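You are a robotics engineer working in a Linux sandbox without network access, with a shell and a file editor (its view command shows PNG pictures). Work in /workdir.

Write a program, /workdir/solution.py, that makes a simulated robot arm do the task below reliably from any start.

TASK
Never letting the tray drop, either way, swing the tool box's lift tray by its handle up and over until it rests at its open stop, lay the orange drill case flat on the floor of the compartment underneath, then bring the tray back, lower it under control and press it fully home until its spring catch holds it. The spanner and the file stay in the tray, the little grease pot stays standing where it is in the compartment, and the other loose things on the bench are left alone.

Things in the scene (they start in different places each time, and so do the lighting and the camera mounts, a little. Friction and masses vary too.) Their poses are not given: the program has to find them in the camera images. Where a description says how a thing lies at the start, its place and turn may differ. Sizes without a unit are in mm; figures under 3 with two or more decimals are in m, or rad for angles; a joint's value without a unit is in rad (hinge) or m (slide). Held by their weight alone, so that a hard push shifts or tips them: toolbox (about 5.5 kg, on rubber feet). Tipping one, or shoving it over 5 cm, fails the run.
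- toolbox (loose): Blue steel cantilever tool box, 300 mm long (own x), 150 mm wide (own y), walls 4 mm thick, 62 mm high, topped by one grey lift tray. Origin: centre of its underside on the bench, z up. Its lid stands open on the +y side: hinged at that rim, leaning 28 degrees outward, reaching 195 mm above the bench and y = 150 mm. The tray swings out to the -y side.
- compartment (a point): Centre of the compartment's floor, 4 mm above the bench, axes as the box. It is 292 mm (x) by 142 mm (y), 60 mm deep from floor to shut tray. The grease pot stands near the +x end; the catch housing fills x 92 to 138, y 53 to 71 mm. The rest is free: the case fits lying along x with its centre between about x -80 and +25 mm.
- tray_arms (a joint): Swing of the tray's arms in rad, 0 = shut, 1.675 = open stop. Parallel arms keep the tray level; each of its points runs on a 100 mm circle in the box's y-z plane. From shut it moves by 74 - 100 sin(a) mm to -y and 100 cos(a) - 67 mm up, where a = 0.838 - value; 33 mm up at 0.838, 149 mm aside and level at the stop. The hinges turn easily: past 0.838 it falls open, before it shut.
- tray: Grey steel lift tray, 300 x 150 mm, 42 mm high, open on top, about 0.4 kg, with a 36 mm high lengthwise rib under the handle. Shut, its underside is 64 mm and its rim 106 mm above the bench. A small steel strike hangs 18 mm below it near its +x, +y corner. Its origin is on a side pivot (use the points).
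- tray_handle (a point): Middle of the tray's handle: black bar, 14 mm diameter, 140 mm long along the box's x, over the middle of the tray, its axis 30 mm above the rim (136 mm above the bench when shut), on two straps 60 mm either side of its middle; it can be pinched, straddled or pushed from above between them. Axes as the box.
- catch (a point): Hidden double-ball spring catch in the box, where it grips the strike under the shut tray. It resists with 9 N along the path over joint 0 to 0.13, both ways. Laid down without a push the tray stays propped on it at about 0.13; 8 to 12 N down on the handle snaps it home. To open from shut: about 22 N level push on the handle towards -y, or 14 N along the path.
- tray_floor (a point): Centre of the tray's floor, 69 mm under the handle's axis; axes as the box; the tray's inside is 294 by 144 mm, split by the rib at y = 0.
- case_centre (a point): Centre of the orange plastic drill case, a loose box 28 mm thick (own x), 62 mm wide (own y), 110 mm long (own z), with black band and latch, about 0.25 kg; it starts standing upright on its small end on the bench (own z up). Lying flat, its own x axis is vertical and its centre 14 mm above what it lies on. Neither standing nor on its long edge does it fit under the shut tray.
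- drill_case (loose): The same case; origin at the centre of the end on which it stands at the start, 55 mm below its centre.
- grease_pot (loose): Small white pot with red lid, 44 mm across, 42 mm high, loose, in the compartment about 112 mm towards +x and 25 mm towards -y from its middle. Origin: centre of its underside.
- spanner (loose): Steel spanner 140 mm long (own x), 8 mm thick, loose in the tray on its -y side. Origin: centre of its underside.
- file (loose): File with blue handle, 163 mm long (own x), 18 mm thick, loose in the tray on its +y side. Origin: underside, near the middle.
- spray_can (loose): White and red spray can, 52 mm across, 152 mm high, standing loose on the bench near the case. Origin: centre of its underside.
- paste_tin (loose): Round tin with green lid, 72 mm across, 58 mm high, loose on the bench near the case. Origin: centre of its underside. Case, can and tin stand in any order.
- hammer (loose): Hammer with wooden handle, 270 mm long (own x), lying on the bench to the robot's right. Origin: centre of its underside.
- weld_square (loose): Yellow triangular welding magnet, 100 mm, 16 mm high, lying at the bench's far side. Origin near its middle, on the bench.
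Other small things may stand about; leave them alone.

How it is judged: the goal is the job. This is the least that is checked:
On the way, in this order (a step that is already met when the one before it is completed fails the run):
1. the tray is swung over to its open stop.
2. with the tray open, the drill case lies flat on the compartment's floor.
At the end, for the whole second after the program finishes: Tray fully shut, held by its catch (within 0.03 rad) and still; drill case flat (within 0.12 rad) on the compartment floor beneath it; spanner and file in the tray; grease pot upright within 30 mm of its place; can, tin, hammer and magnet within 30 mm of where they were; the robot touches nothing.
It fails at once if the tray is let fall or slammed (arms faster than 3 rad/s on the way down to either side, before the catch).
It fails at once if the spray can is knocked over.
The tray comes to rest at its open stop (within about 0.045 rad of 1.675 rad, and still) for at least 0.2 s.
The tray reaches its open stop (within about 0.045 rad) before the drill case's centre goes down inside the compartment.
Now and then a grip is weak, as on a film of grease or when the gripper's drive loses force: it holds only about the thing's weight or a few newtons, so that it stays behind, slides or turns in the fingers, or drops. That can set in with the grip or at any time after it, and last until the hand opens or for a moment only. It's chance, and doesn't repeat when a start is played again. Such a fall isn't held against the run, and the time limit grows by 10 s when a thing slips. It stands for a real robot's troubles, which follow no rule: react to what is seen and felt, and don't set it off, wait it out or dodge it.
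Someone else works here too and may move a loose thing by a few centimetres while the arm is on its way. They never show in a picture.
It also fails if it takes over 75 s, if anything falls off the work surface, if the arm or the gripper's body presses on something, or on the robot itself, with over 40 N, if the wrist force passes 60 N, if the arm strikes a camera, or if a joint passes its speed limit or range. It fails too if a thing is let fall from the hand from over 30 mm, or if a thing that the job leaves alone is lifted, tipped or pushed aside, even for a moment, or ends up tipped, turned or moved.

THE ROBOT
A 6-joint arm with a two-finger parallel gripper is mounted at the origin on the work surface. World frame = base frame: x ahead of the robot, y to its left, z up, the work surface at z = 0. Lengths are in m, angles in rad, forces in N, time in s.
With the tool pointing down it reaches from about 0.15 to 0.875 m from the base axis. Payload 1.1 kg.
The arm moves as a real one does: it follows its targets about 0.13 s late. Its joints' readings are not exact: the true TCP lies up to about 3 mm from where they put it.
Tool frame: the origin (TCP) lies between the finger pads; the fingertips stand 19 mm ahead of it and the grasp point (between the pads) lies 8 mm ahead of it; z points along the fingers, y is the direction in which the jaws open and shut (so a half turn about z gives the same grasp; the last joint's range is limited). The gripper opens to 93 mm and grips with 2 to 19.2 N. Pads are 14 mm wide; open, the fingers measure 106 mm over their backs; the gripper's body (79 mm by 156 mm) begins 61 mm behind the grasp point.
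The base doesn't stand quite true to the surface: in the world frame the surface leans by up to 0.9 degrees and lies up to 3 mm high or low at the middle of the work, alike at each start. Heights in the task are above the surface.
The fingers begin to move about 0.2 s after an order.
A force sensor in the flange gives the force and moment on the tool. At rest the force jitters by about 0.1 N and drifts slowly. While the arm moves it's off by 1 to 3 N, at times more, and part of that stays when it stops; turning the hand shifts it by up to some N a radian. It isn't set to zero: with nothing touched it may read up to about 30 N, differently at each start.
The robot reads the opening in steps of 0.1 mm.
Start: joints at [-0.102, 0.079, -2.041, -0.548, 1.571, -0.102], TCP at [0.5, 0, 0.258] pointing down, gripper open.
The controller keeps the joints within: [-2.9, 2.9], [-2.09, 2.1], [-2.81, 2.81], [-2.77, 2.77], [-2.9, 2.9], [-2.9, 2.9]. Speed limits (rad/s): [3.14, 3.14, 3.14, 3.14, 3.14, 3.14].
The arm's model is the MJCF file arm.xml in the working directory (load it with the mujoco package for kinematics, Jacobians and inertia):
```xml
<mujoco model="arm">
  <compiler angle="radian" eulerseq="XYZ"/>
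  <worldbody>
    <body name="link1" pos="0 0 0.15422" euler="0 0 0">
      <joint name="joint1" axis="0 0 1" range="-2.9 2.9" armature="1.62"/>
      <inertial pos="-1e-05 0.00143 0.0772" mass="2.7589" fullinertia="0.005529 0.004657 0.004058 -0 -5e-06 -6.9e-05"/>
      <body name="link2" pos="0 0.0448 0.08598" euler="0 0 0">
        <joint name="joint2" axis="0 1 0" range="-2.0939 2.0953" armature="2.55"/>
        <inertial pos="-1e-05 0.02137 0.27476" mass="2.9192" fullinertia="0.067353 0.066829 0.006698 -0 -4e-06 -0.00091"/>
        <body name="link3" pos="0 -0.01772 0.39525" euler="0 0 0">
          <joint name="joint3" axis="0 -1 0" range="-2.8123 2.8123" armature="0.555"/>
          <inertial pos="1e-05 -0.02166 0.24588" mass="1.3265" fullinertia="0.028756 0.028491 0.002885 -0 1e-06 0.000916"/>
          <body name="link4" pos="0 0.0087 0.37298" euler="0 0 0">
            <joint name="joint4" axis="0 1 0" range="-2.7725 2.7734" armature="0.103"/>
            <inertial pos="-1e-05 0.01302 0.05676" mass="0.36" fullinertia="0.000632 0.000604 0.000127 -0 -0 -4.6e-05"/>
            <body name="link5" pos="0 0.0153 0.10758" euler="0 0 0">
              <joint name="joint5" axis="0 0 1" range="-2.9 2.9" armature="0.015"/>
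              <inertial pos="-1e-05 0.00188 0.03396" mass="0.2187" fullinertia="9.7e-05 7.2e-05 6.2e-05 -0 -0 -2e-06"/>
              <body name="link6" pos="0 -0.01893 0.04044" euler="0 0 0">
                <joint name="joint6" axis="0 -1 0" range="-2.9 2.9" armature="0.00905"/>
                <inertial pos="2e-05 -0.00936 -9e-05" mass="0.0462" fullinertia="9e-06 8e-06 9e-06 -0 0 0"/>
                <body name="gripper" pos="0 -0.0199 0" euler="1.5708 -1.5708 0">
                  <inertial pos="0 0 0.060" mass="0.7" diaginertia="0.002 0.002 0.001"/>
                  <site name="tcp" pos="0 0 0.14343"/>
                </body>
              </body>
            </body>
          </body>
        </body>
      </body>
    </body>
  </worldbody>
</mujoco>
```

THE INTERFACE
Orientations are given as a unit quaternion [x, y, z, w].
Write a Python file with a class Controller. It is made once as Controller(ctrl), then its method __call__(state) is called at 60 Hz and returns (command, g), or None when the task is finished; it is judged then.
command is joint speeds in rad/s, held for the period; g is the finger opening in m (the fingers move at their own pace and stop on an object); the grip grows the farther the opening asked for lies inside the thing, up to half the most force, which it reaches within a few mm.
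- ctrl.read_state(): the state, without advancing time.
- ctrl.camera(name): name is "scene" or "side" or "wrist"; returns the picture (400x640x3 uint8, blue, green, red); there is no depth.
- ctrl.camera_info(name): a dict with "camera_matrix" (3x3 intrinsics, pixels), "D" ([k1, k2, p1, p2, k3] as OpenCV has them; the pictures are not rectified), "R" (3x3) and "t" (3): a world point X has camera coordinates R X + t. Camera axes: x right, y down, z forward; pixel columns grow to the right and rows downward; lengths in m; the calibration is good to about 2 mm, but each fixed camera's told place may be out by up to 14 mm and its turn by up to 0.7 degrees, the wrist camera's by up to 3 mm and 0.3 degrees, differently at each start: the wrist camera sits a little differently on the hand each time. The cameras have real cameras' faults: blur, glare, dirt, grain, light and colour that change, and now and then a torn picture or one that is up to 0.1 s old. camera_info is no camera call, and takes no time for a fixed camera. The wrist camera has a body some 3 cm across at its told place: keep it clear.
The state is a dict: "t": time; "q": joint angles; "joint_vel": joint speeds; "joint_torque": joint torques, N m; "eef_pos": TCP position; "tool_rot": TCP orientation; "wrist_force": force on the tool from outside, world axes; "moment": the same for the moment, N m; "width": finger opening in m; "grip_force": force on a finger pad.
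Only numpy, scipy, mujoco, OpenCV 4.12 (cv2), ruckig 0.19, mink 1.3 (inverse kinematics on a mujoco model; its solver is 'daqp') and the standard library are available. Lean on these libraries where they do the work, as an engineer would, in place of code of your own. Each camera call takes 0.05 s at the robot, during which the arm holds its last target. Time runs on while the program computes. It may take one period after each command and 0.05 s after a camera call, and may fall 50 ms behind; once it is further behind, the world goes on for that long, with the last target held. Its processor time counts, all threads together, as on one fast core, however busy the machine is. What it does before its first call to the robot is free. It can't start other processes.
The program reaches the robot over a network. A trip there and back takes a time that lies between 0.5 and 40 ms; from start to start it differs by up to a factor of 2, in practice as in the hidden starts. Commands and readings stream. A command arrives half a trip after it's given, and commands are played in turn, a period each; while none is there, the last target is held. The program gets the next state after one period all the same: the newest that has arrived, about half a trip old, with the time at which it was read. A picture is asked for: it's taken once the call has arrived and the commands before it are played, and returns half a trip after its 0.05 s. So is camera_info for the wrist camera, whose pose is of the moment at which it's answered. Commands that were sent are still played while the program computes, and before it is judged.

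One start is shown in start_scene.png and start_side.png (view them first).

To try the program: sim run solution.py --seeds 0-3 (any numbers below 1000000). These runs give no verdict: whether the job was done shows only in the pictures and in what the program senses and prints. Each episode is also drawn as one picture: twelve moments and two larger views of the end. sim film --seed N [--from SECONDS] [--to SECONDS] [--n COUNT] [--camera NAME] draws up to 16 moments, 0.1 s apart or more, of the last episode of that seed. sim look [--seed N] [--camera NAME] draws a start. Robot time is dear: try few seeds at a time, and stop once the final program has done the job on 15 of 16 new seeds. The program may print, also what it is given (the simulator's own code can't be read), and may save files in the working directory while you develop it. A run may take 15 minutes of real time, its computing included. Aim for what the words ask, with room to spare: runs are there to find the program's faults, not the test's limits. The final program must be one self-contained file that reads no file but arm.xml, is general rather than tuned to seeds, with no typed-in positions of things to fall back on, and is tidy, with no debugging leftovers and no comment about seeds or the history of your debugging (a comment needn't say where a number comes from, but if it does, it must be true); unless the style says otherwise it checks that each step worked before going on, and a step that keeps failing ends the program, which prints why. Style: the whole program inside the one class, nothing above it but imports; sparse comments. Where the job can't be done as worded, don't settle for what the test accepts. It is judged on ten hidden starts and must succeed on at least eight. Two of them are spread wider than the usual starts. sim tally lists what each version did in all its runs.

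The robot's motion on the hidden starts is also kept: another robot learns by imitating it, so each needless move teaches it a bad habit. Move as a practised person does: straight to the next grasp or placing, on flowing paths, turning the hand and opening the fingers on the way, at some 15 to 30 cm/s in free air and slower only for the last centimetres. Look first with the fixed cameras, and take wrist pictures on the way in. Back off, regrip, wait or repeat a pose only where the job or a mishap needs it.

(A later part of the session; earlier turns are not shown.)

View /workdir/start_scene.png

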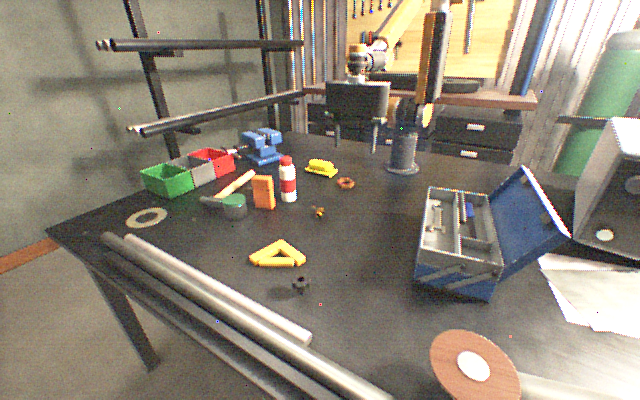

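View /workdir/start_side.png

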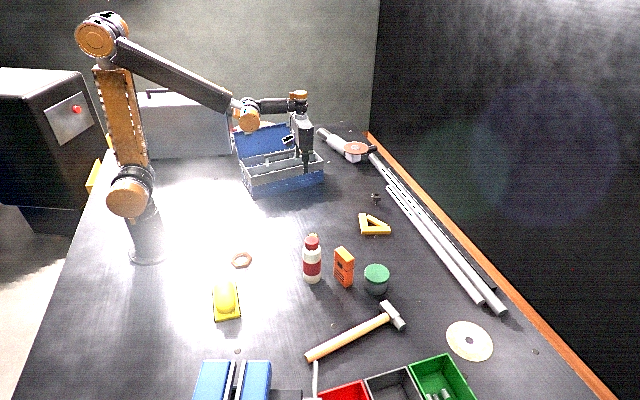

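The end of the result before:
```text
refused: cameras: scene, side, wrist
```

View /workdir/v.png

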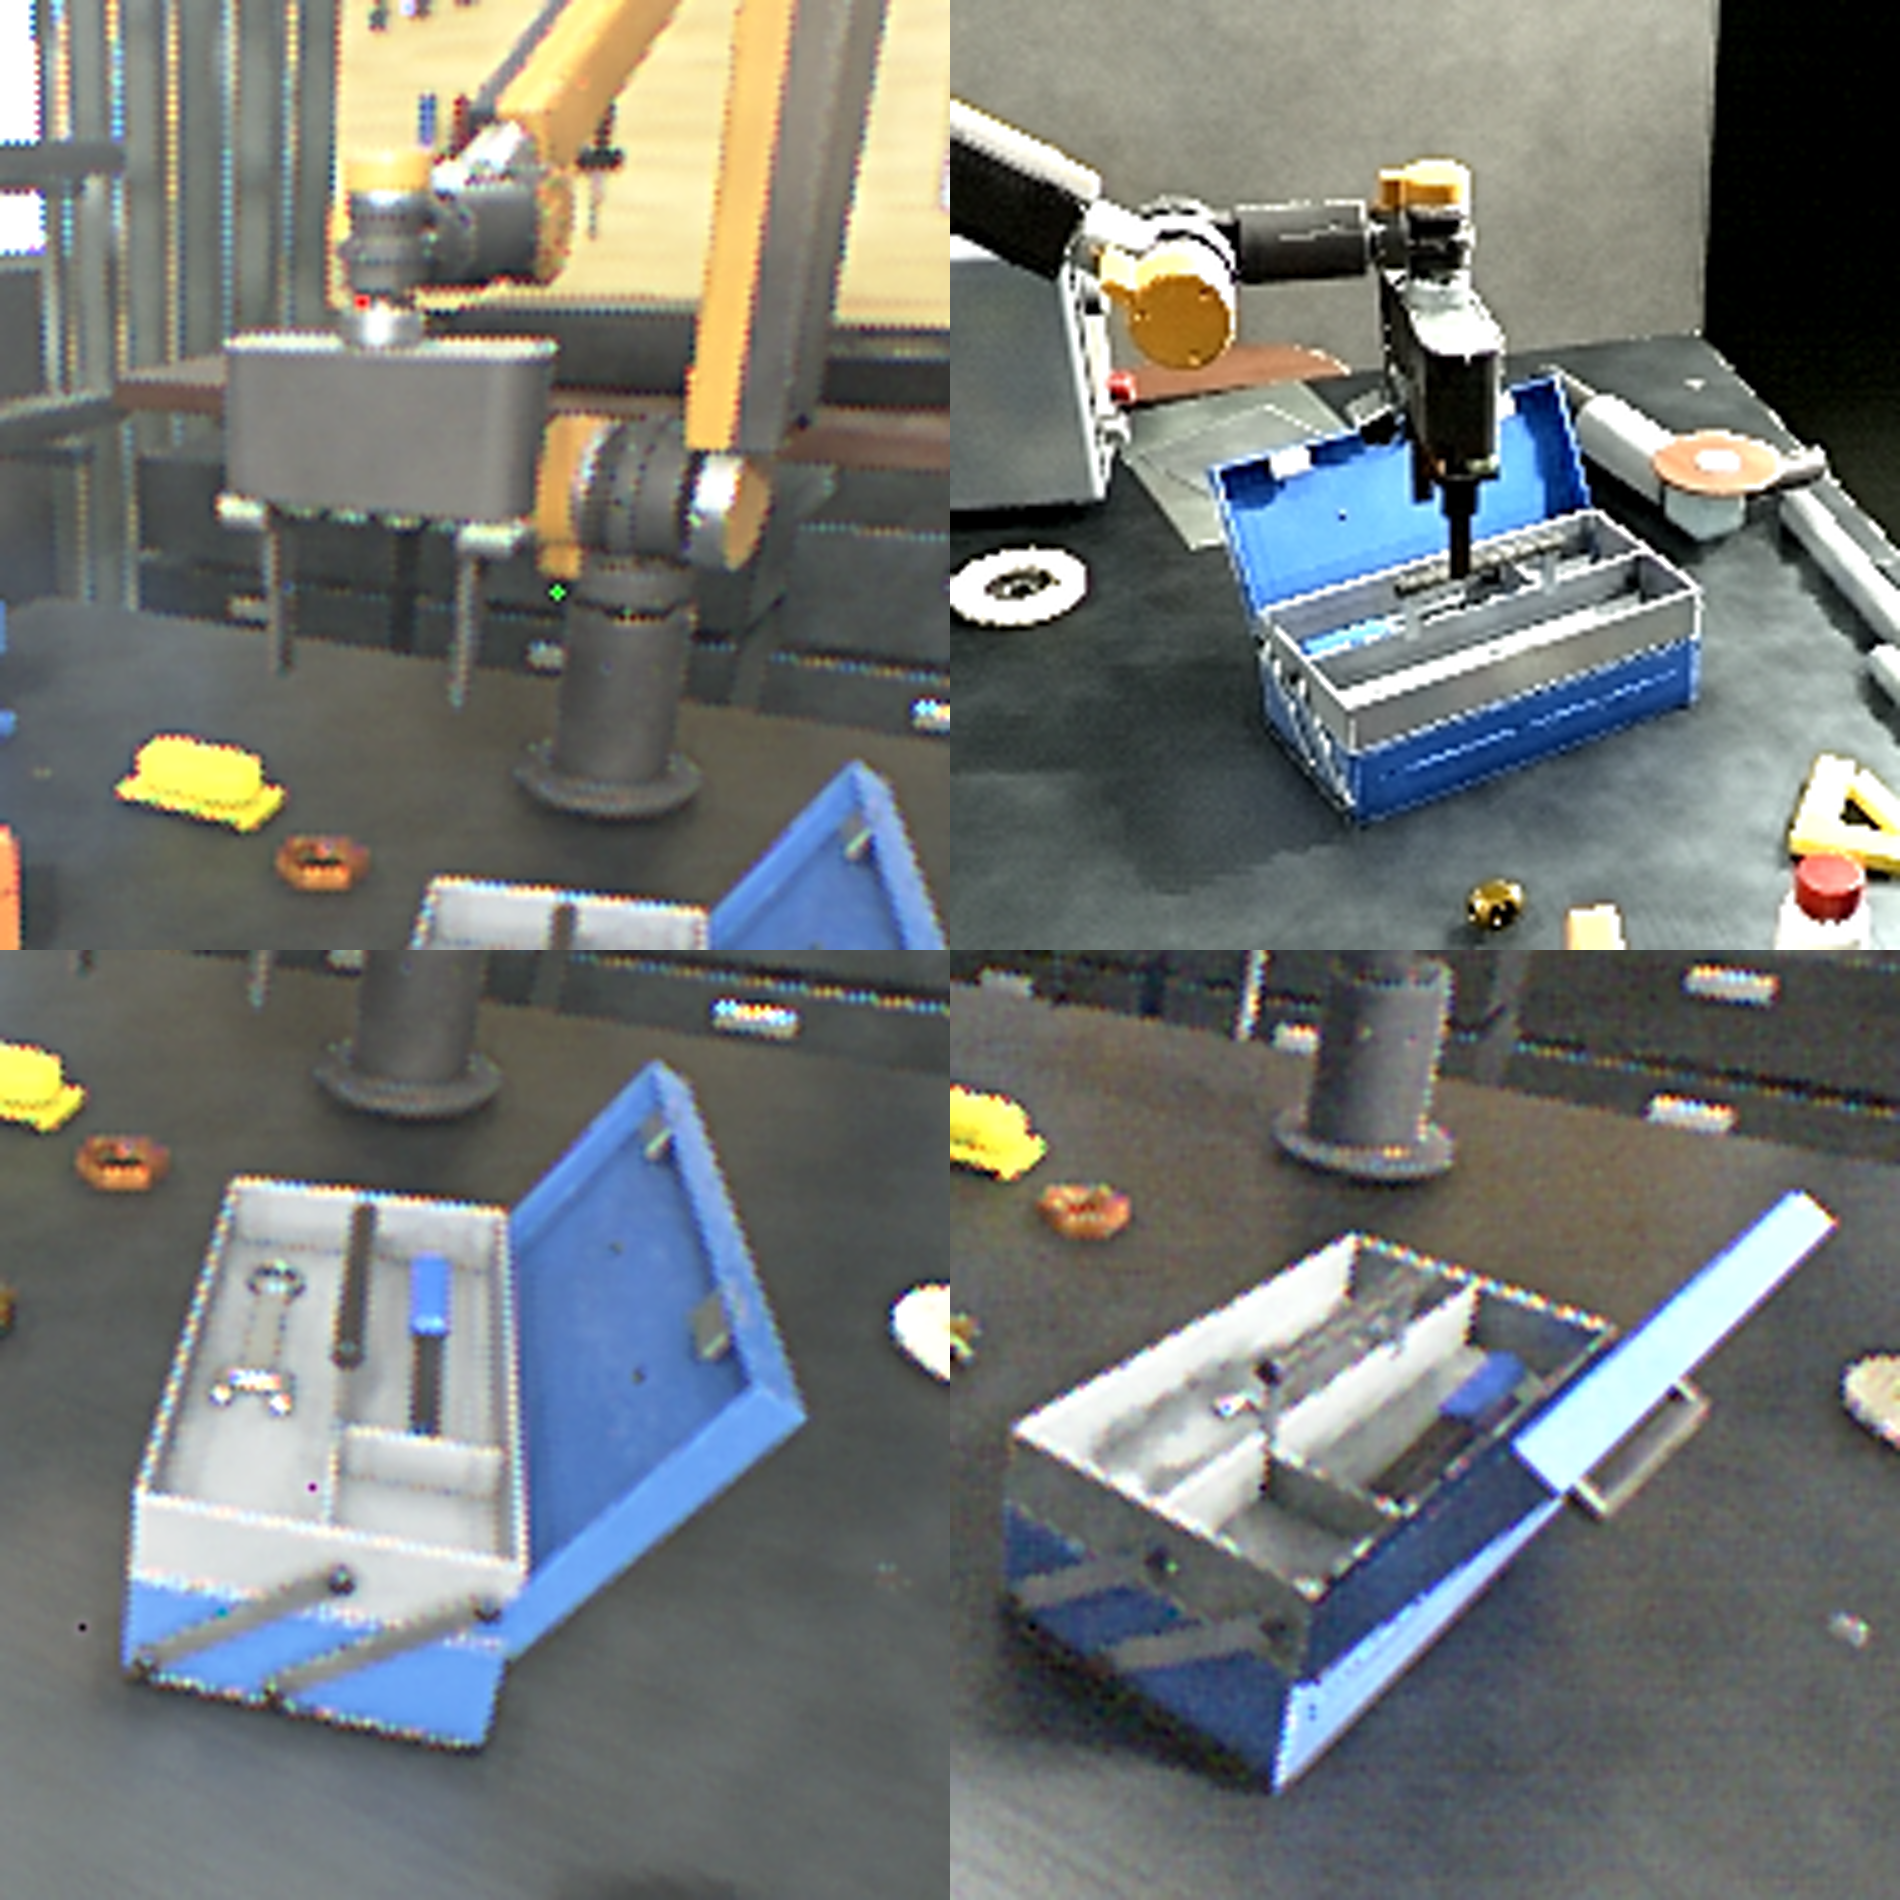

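```bash
cd /workdir; cat > dev/probe2.py <<'E'
import numpy as np, cv2, pickle, time, mujoco
from scipy.spatial.transform import Rotation as Rot
class Controller:
    def __init__(s, ctrl):
        s.c=ctrl; s.m=mujoco.MjModel.from_xml_path('arm.xml'); s.d=mujoco.MjData(s.m); s.gen=s.run(); s.log=[]; s.pics=[]; s.g=0.093
    def ik(s,p,R,q):
        q=q.copy(); J=np.zeros((6,6))
        for i in range(30):
            s.d.qpos[:]=q; mujoco.mj_kinematics(s.m,s.d); mujoco.mj_comPos(s.m,s.d); mujoco.mj_jacSite(s.m,s.d,J[:3],J[3:],0)
            e=np.r_[p-s.d.site_xpos[0],Rot.from_matrix(R@s.d.site_xmat[0].reshape(3,3).T).as_rotvec()]
            q+=np.clip(np.linalg.solve(J,e),-.3,.3)
        return q
    def mv(s,q,T):
        q0=s.qt.copy(); n=int(T*60)
        for i in range(1,n+1):
            u=i/n; yield q0+(q-q0)*(3*u*u-2*u**3)
    def hold(s,T):
        for i in range(int(T*60)): yield s.qt.copy()
    def pic(s,n):
        t0=s.st['t']; im=s.c.camera(n); st=s.c.read_state(); s.pics.append((n,im,s.c.camera_info(n),st)); print('pic',n,t0,st['t'],s.c.read_state()['t'])
    def run(s):
        s.qt=s.st['q'].copy()
        D=np.diag([1.,-1,-1])
        p=np.array([.76,.17,.36])
        yield from s.mv(s.ik(p,Rot.from_euler('z',.24).as_matrix()@D,s.qt),1.8)
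        yield from s.hold(.5); s.pic('scene'); s.pic('wrist'); s.g=0.04
        yield from s.mv(s.ik(p,Rot.from_euler('z',.24+1.57).as_matrix()@D,s.qt),1.2)
        yield from s.hold(.5); s.pic('scene'); s.pic('wrist'); s.g=0.0
        for i,q in enumerate(s.mv(s.ik(np.array([.5,.2,.25]),D,s.qt),1.8)):
            if i==50: s.pic('wrist')
            yield q
        yield from s.hold(.5); s.g=0.093; s.pic('wrist'); yield from s.hold(1.2); s.pic('wrist')
    def __call__(s, st):
        s.st=st
        q=next(s.gen,None)
        if q is None:
            pickle.dump((s.log,s.pics),open('data/hand.pkl','wb')); return None
        v=(q-s.qt)*60; s.qt=q; s.log.append((st,q,s.g)); return v,s.g
E
sim run dev/probe2.py --seeds 1; python - <<'E'
import pickle,numpy as np,cv2
log,pics=pickle.load(open('data/hand.pkl','rb'))
for st,q,g in log[::5]: print(round(st['t'],3),np.round(st['q']-q,4),g,round(st['width'],4),round(st['grip_force'],1),np.round(st['wrist_force'],1))
from scipy.spatial.transform import Rotation as Rot
out=[]
for n,im,ci,st in pics:
    R=Rot.from_quat(st['tool_rot']).as_matrix()
    if n=='wrist': print(R.T@(-ci['R'].T@ci['t']-st['eef_pos'])); continue
    pr=lambda P:cv2.projectPoints(np.array(P,float)@R.T+st['eef_pos'],cv2.Rodrigues(ci['R'])[0],ci['t'],ci['camera_matrix'],ci['D'])[0][:,0]
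    c=pr([[0,0,-.09]])[0].astype(int); x0,y0=c[0]-110,max(c[1]-130,0)
    big=cv2.resize(im[y0:y0+240,x0:x0+220],None,fx=4,fy=4,interpolation=cv2.INTER_CUBIC)
    for a in np.arange(-.08,.081,.02):
        for z in np.arange(-.2,.021,.02):
            u=(pr([[a,0,z] if out else [0,a,z]])[0]-[x0,y0]+.5)*4
            cv2.circle(big,tuple(u.astype(int)),3,(0,0,255) if abs(a)<1e-6 or abs(z)<1e-6 else (0,255,0),-1)
    out.append(big)
w=[p[1] for p in pics if p[0]=='wrist']
cv2.imwrite('v.png',np.hstack(out)); cv2.imwrite('v2.png',np.vstack([np.hstack(w[:2]),np.hstack([w[2],w[4]])]))
E
```

View /workdir/v.png

View /workdir/v2.png

```text
seed 1: ran (9.27 s)
  peaks (forces smoothed over 0.04 s; joint_speed as a share of its limit): {'wrist_N': 1.0, 'joint_speed': 0.62}
  printed:
    pic scene 2.3 2.3583 2.3583
    pic wrist 2.3 2.4167 2.425
    pic scene 4.125 4.1917 4.1917
    pic wrist 4.125 4.25 4.2583
    pic wrist 5.0917 5.15 5.1583
    pic wrist 6.625 6.6833 6.7
    pic wrist 7.9 7.9667 7.975
seed 1 drawn, picture: /workdir/pics/film_17_1.png
1 run
0.0 [-0.0001 -0.0002 -0.0003 -0.0001  0.     -0.    ] 0.093 0.0931 0.0 [ 0.9 -6.3 -2.8]
0.083 [-0.0023 -0.0057 -0.0105 -0.0049 -0.     -0.0001] 0.093 0.0931 0.0 [ 0.8 -6.2 -2.9]
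0.167 [-0.0072 -0.0179 -0.0312 -0.0145 -0.     -0.0005] 0.093 0.0931 0.0 [ 0.3 -5.  -2.1]
0.25 [-0.0122 -0.0306 -0.0517 -0.0244  0.     -0.001 ] 0.093 0.093 0.0 [ 1.  -6.  -3.8]
0.333 [-0.0165 -0.0407 -0.071  -0.0337  0.     -0.0014] 0.093 0.093 0.0 [-0.  -6.9 -2.2]
0.417 [-0.0203 -0.05   -0.0888 -0.0421 -0.     -0.0016] 0.093 0.093 0.0 [ 0.3 -5.7 -2.4]
0.5 [-0.0237 -0.0581 -0.1043 -0.0494 -0.     -0.0019] 0.093 0.093 0.0 [ 0.4 -4.9 -2.1]
0.583 [-0.0265 -0.065  -0.1173 -0.0556 -0.     -0.002 ] 0.093 0.093 0.0 [ 1.2 -3.9 -2.3]
0.667 [-2.880e-02 -7.050e-02 -1.278e-01 -6.060e-02 -1.000e-04 -2.200e-03] 0.093 0.093 0.0 [ 0.1 -5.9 -4.4]
0.75 [-0.0305 -0.0747 -0.1358 -0.0644  0.     -0.0023] 0.093 0.093 0.0 [ 1.5 -5.2 -5.4]
0.833 [-0.0318 -0.0775 -0.1412 -0.067  -0.     -0.0024] 0.093 0.093 0.0 [ 0.1 -6.2 -2.7]
0.917 [-0.0324 -0.079  -0.1441 -0.0685 -0.     -0.0024] 0.093 0.093 0.0 [ 0.3 -5.5 -3.6]
1.0 [-0.0325 -0.0791 -0.1446 -0.0688 -0.     -0.0024] 0.093 0.093 0.0 [ 1.4 -6.4 -1.4]
1.083 [-0.0319 -0.0779 -0.1426 -0.0679  0.     -0.0024] 0.093 0.093 0.0 [ 0.2 -5.4 -2. ]
1.167 [-0.0309 -0.0754 -0.138  -0.0658 -0.     -0.0023] 0.093 0.093 0.0 [ 0.2 -6.3 -4.5]
1.25 [-0.0293 -0.0715 -0.1309 -0.0626  0.     -0.0022] 0.093 0.093 0.0 [ 1.9 -5.4 -2.5]
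1.333 [-0.0272 -0.0662 -0.1213 -0.0581  0.     -0.0021] 0.093 0.093 0.0 [ 3.  -5.5 -1.8]
1.417 [-0.0244 -0.0596 -0.1093 -0.0525 -0.     -0.002 ] 0.093 0.093 0.0 [ 2.9 -5.3 -3. ]
1.5 [-0.0212 -0.0517 -0.0947 -0.0458  0.     -0.0017] 0.093 0.093 0.0 [ 2.  -5.3 -3.1]
1.583 [-0.0173 -0.0425 -0.0776 -0.0378 -0.     -0.0015] 0.093 0.093 0.0 [ 1.8 -4.  -3.9]
1.667 [-0.013  -0.0318 -0.058  -0.0287 -0.     -0.0012] 0.093 0.093 0.0 [ 1. -4. -3.]
1.75 [-0.008  -0.0198 -0.0358 -0.0184  0.     -0.0009] 0.093 0.093 0.0 [ 1.8 -4.7 -3.2]
1.833 [-0.0031 -0.008  -0.014  -0.0082  0.     -0.0006] 0.093 0.093 0.0 [ 2.  -4.7 -1.9]
1.917 [-0.0009 -0.0024 -0.0036 -0.0032  0.     -0.0003] 0.093 0.093 0.0 [ 2.2 -5.1 -2.6]
2.0 [-0.0005 -0.0012 -0.0005 -0.0015 -0.     -0.0002] 0.093 0.093 0.0 [ 2.2 -5.1 -2.6]
2.083 [-0.0004 -0.0011  0.0004 -0.0011 -0.     -0.0001] 0.093 0.093 0.0 [ 2.4 -4.8 -2.7]
2.167 [-0.0004 -0.001   0.0008 -0.0009  0.     -0.0001] 0.093 0.093 0.0 [ 2.2 -5.  -2.9]
2.25 [-0.0005 -0.0008  0.0009 -0.0009 -0.     -0.0001] 0.093 0.093 0.0 [ 2.3 -5.1 -2.9]
2.458 [-0.0001 -0.0004  0.0011 -0.0008  0.      0.0079] 0.04 0.093 0.0 [ 2.  -4.8 -2.9]
2.542 [ 0.     -0.0003  0.0011 -0.0008  0.      0.0511] 0.04 0.093 0.0 [ 2.  -4.6 -2.9]
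2.625 [-0.     -0.0002  0.0011 -0.0009  0.      0.108 ] 0.04 0.093 0.0 [ 2.3 -4.3 -2.4]
2.708 [ 0.     -0.0002  0.0012 -0.0008  0.      0.163 ] 0.04 0.081 0.0 [ 2.6 -5.3 -2.4]
2.792 [ 0.000e+00 -2.000e-04  1.100e-03 -9.000e-04 -0.000e+00  2.095e-01] 0.04 0.0584 0.0 [ 2.6 -3.8 -1.8]
2.875 [ 0.000e+00 -2.000e-04  1.200e-03 -8.000e-04  0.000e+00  2.458e-01] 0.04 0.0434 0.0 [ 3.  -2.4 -3.1]
2.958 [ 0.00e+00 -2.00e-04  1.10e-03 -8.00e-04 -0.00e+00  2.71e-01] 0.04 0.0406 0.0 [ 2.  -2.9 -2.7]
3.042 [ 0.000e+00 -2.000e-04  1.100e-03 -8.000e-04 -0.000e+00  2.849e-01] 0.04 0.0401 0.0 [ 3.5 -2.1 -3.4]
3.125 [ 0.000e+00 -2.000e-04  1.200e-03 -8.000e-04  0.000e+00  2.877e-01] 0.04 0.04 0.0 [ 4.  -0.7 -2. ]
3.208 [ 0.000e+00 -2.000e-04  1.100e-03 -9.000e-04 -0.000e+00  2.791e-01] 0.04 0.04 0.0 [ 5.   0.7 -4.8]
3.292 [ 1.000e-04 -1.000e-04  1.200e-03 -8.000e-04  0.000e+00  2.593e-01] 0.04 0.04 0.0 [ 4.   3.1 -3.7]
3.375 [ 0.000e+00 -2.000e-04  1.100e-03 -8.000e-04  0.000e+00  2.281e-01] 0.04 0.04 0.0 [ 2.6  2.8 -3.4]
3.458 [ 1.000e-04 -2.000e-04  1.100e-03 -9.000e-04  0.000e+00  1.857e-01] 0.04 0.04 0.0 [ 2.2  3.8 -2.1]
3.542 [ 0.     -0.0002  0.0012 -0.0008  0.      0.132 ] 0.04 0.04 0.0 [ 0.8  4.5 -4. ]
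3.625 [ 0.0001 -0.0002  0.0011 -0.0008  0.      0.0679] 0.04 0.04 0.0 [ 1.9  4.7 -4. ]
3.708 [ 0.     -0.0002  0.0012 -0.0008 -0.      0.0245] 0.04 0.04 0.0 [ 1.3  5.4 -3.4]
3.792 [ 0.0001 -0.0002  0.0012 -0.0008  0.      0.0079] 0.04 0.04 0.0 [ 1.3  5.8 -3.2]
3.875 [ 0.     -0.0002  0.0011 -0.0008  0.      0.0025] 0.04 0.04 0.0 [ 1.   6.  -3.3]
3.958 [ 0.0001 -0.0002  0.0012 -0.0008  0.      0.0008] 0.04 0.04 0.0 [ 0.9  5.8 -3.1]
4.042 [ 0.     -0.0002  0.0011 -0.0008  0.      0.0003] 0.04 0.04 0.0 [ 0.8  5.8 -3. ]
4.125 [ 0.     -0.0001  0.0014 -0.0007  0.     -0.0004] 0.0 0.04 0.0 [ 0.8  5.6 -3.2]
4.342 [-0.0011  0.0045  0.0108  0.0041 -0.     -0.0173] 0.0 0.04 0.0 [ 1.   5.7 -3.2]
4.425 [-0.0035  0.0147  0.031   0.0142 -0.     -0.0488] 0.0 0.04 0.0 [ 1.3  4.6 -2.1]
4.508 [-0.006   0.0259  0.0502  0.024  -0.     -0.0832] 0.0 0.0351 0.0 [ 1.8  5.5 -2.5]
4.592 [-0.0083  0.0353  0.0685  0.0335  0.     -0.1162] 0.0 0.0149 0.0 [ 2.   4.3 -1.9]
4.675 [-0.0103  0.0432  0.085   0.042   0.     -0.1459] 0.0 0.0026 0.0 [ 2.9  3.5 -3.1]
4.758 [-1.190e-02  5.000e-02  9.940e-02  4.940e-02  1.000e-04 -1.716e-01] 0.0 0.0005 0.0 [ 3.2  3.4 -2.4]
4.842 [-0.0133  0.0558  0.1114  0.0556  0.     -0.1932] 0.0 0.0005 0.0 [ 3.7  4.4 -2.5]
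4.925 [-0.0145  0.0604  0.1211  0.0606  0.     -0.2108] 0.0 0.0005 0.0 [ 2.9  3.4 -3.7]
5.008 [-0.0153  0.0639  0.1285  0.0645 -0.     -0.2241] 0.0 0.0005 0.0 [ 3.   2.2 -1.7]
5.092 [-0.0159  0.0662  0.1336  0.0671 -0.     -0.2334] 0.0 0.0005 0.0 [ 3.4  2.2 -2. ]
5.242 [-0.0119  0.0514  0.1059  0.0541  0.     -0.1875] 0.0 0.0005 0.0 [ 4.8  1.9 -3.5]
5.325 [-0.0152  0.0634  0.1286  0.0637 -0.     -0.2218] 0.0 0.0005 0.0 [ 3.  -0.7 -1.8]
5.408 [-0.0159  0.0661  0.1326  0.0665  0.     -0.2309] 0.0 0.0005 0.0 [ 3.1 -1.7 -4.8]
5.492 [-0.0154  0.0645  0.13    0.0654  0.     -0.2274] 0.0 0.0005 0.0 [ 4.5 -1.7 -2.7]
5.575 [-0.0146  0.0611  0.124   0.0624  0.     -0.2172] 0.0 0.0005 0.0 [ 5.6 -2.3 -2.8]
5.658 [-0.0135  0.0567  0.1153  0.0581 -0.     -0.202 ] 0.0 0.0005 0.0 [ 4.3 -3.6 -3.1]
5.742 [-0.012   0.0511  0.1042  0.0525 -0.     -0.1825] 0.0 0.0005 0.0 [ 2.4 -2.9 -3.2]
5.825 [-0.0104  0.0445  0.0907  0.0456  0.     -0.1587] 0.0 0.0005 0.0 [ 1.7 -4.2 -3.1]
5.908 [-0.0085  0.0367  0.0749  0.0376 -0.     -0.1308] 0.0 0.0005 0.0 [ 0.8 -3.8 -3.7]
5.992 [-0.0063  0.0278  0.0568  0.0284  0.     -0.0987] 0.0 0.0005 0.0 [ 0.  -6.7 -2.7]
6.075 [-0.0037  0.0178  0.0363  0.018   0.     -0.0625] 0.0 0.0005 0.0 [ 1.8 -6.9 -1.6]
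6.158 [-0.0013  0.0079  0.0161  0.0077 -0.     -0.0267] 0.0 0.0005 0.0 [ 1.5 -5.6 -3.4]
6.242 [-0.0002  0.0031  0.0065  0.0024 -0.     -0.0089] 0.0 0.0005 0.0 [ 0.8 -5.5 -2.4]
6.325 [-0.      0.0016  0.0037  0.0004 -0.     -0.0028] 0.0 0.0005 0.0 [ 0.7 -5.9 -3. ]
6.408 [-0.      0.0012  0.0026 -0.0003 -0.     -0.0009] 0.0 0.0005 0.0 [ 0.7 -5.9 -2.6]
6.492 [-0.      0.0008  0.0022 -0.0005 -0.     -0.0003] 0.0 0.0005 0.0 [ 0.9 -6.  -3. ]
6.575 [-0.      0.0005  0.0018 -0.0007  0.     -0.0001] 0.0 0.0005 0.0 [ 0.8 -5.8 -2.6]
6.733 [-0.      0.0001  0.0015 -0.0008 -0.     -0.    ] 0.093 0.0005 0.0 [ 0.9 -6.  -2.7]
6.817 [-0.0001  0.      0.0014 -0.0008 -0.     -0.    ] 0.093 0.0005 0.0 [ 1.1 -5.9 -2.9]
6.9 [ 0.     -0.0001  0.0013 -0.0008 -0.      0.    ] 0.093 0.0005 0.0 [ 1.  -5.9 -2.8]
6.983 [-0.     -0.0001  0.0013 -0.0008 -0.      0.    ] 0.093 0.0125 0.0 [ 1.1 -5.9 -2.9]
7.067 [-0.     -0.0001  0.0012 -0.0009 -0.     -0.    ] 0.093 0.035 0.0 [ 1.2 -5.8 -2.8]
7.15 [-0.     -0.0002  0.0012 -0.0008  0.     -0.    ] 0.093 0.0594 0.0 [ 1.2 -5.9 -2.6]
7.233 [-0.     -0.0001  0.0012 -0.0009  0.     -0.    ] 0.093 0.0833 0.0 [ 1.2 -6.  -2.7]
7.317 [-0.     -0.0002  0.0012 -0.0008  0.     -0.    ] 0.093 0.0913 0.0 [ 1.2 -6.  -2.5]
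7.4 [-0.     -0.0002  0.0012 -0.0008 -0.     -0.    ] 0.093 0.0927 0.0 [ 1.3 -5.9 -2.8]
7.483 [-0.     -0.0002  0.0012 -0.0008  0.     -0.    ] 0.093 0.093 0.0 [ 1.1 -5.8 -2.7]
7.567 [-0.     -0.0001  0.0012 -0.0008 -0.     -0.    ] 0.093 0.093 0.0 [ 0.9 -5.8 -2.8]
7.65 [-0.     -0.0002  0.0012 -0.0009 -0.     -0.    ] 0.093 0.093 0.0 [ 1.2 -5.9 -2.8]
7.733 [-0.     -0.0002  0.0012 -0.0009  0.     -0.    ] 0.093 0.093 0.0 [ 1.1 -5.8 -2.7]
7.817 [ 0.     -0.0001  0.0012 -0.0009  0.     -0.0001] 0.093 0.093 0.0 [ 1.1 -5.9 -2.6]
[ 0.07122034  0.01971863 -0.12287759]
[ 0.07119438  0.0197498  -0.12292115]
[ 0.07058217  0.01898908 -0.12223899]
[ 0.07120389  0.01975862 -0.12288743]
[ 0.07122001  0.01977474 -0.12289641]
```

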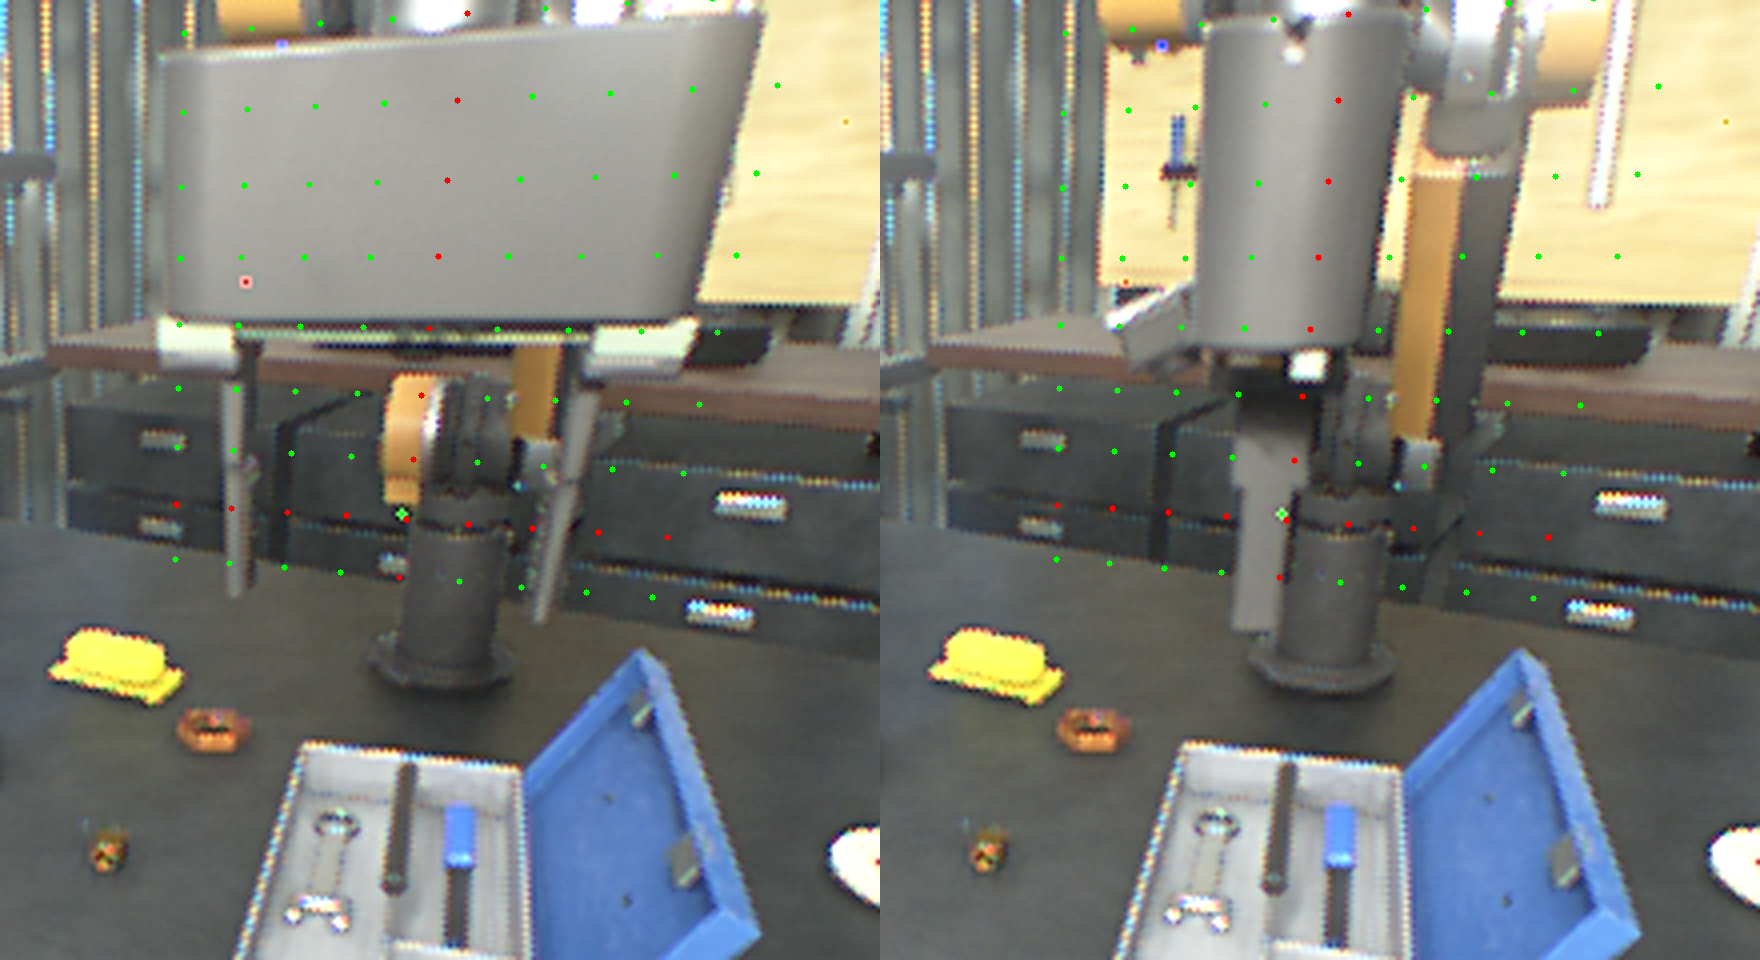

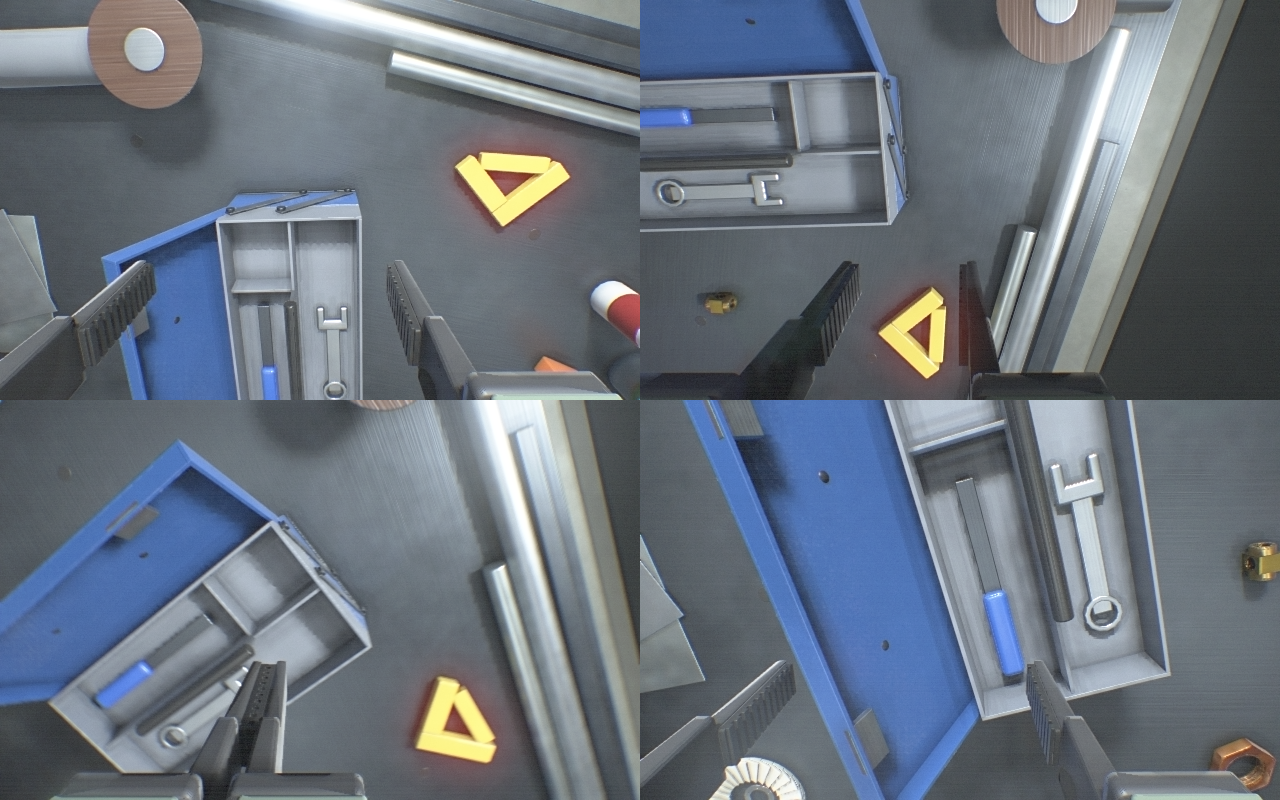

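```bash
cd /workdir; python -c "import mujoco;print(mujoco.__version__)"; cat > dev/col.py <<'E'
import pickle,sys,cv2,numpy as np,time
def maps(im,sig):
    f=cv2.GaussianBlur(im.astype(np.float32),(0,0),sig)
    s=f[::8,::8].reshape(-1,3)+4
    s=s[(s.max(1)<245)&(s.min(1)>15)]
    gain=np.median(s[:,1:2]/s,0).astype(np.float32)
    v=np.median(s)
    f=f*(1+(gain-1)*np.clip((255-f.min(2,keepdims=True))/40,0,1))
    h,sa,va=cv2.split(cv2.cvtColor(f,cv2.COLOR_BGR2HSV))
    c=sa*va/(va+.15*v+3)
    out={}
    for n,(h0,w,c0) in dict(blue=(218,30,.2),orange=(25,20,.25),red=(357,14,.25),green=(145,35,.12)).items():
        dh=np.abs((h-h0+180)%360-180)
        out[n]=np.clip((w-dh)/8+.5,0,1)*np.clip((c-c0)/c0+.5,0,1)
    return out
for j,(n,sl,sig) in enumerate((('side',np.s_[90:340,190:480],.8),('scene',np.s_[120:340,170:600],1.3),('wrist',np.s_[::2,::2],1))):
    ims=[]
    for k in range(16):
        im=pickle.load(open(f'data/p{k:03d}.pkl','rb'))[n][0]
        t=time.time();m=maps(im,sig);t=time.time()-t
        o=sum(m[a][...,None]*np.array(b) for a,b in dict(blue=(255,80,0),orange=(0,200,255),red=(0,0,255),green=(0,255,0)).items())
        ims.append(np.clip(o,0,255).astype(np.uint8)[sl])
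    print(t)
    a=np.vstack([np.hstack(ims[i:i+4]) for i in range(0,16,4)]); cv2.imwrite(f'v{j}.png',a)
a=[cv2.imread(f'v{j}.png') for j in range(3)]
cv2.imwrite('v.png',np.vstack([cv2.resize(x,(1400,int(1400*x.shape[0]/x.shape[1]))) for x in a[:2]]))
E
python dev/col.py
```

View /workdir/v.png

View /workdir/v2.png

```text
3.10.0
0.05338001251220703
0.04262542724609375
0.0458219051361084
```

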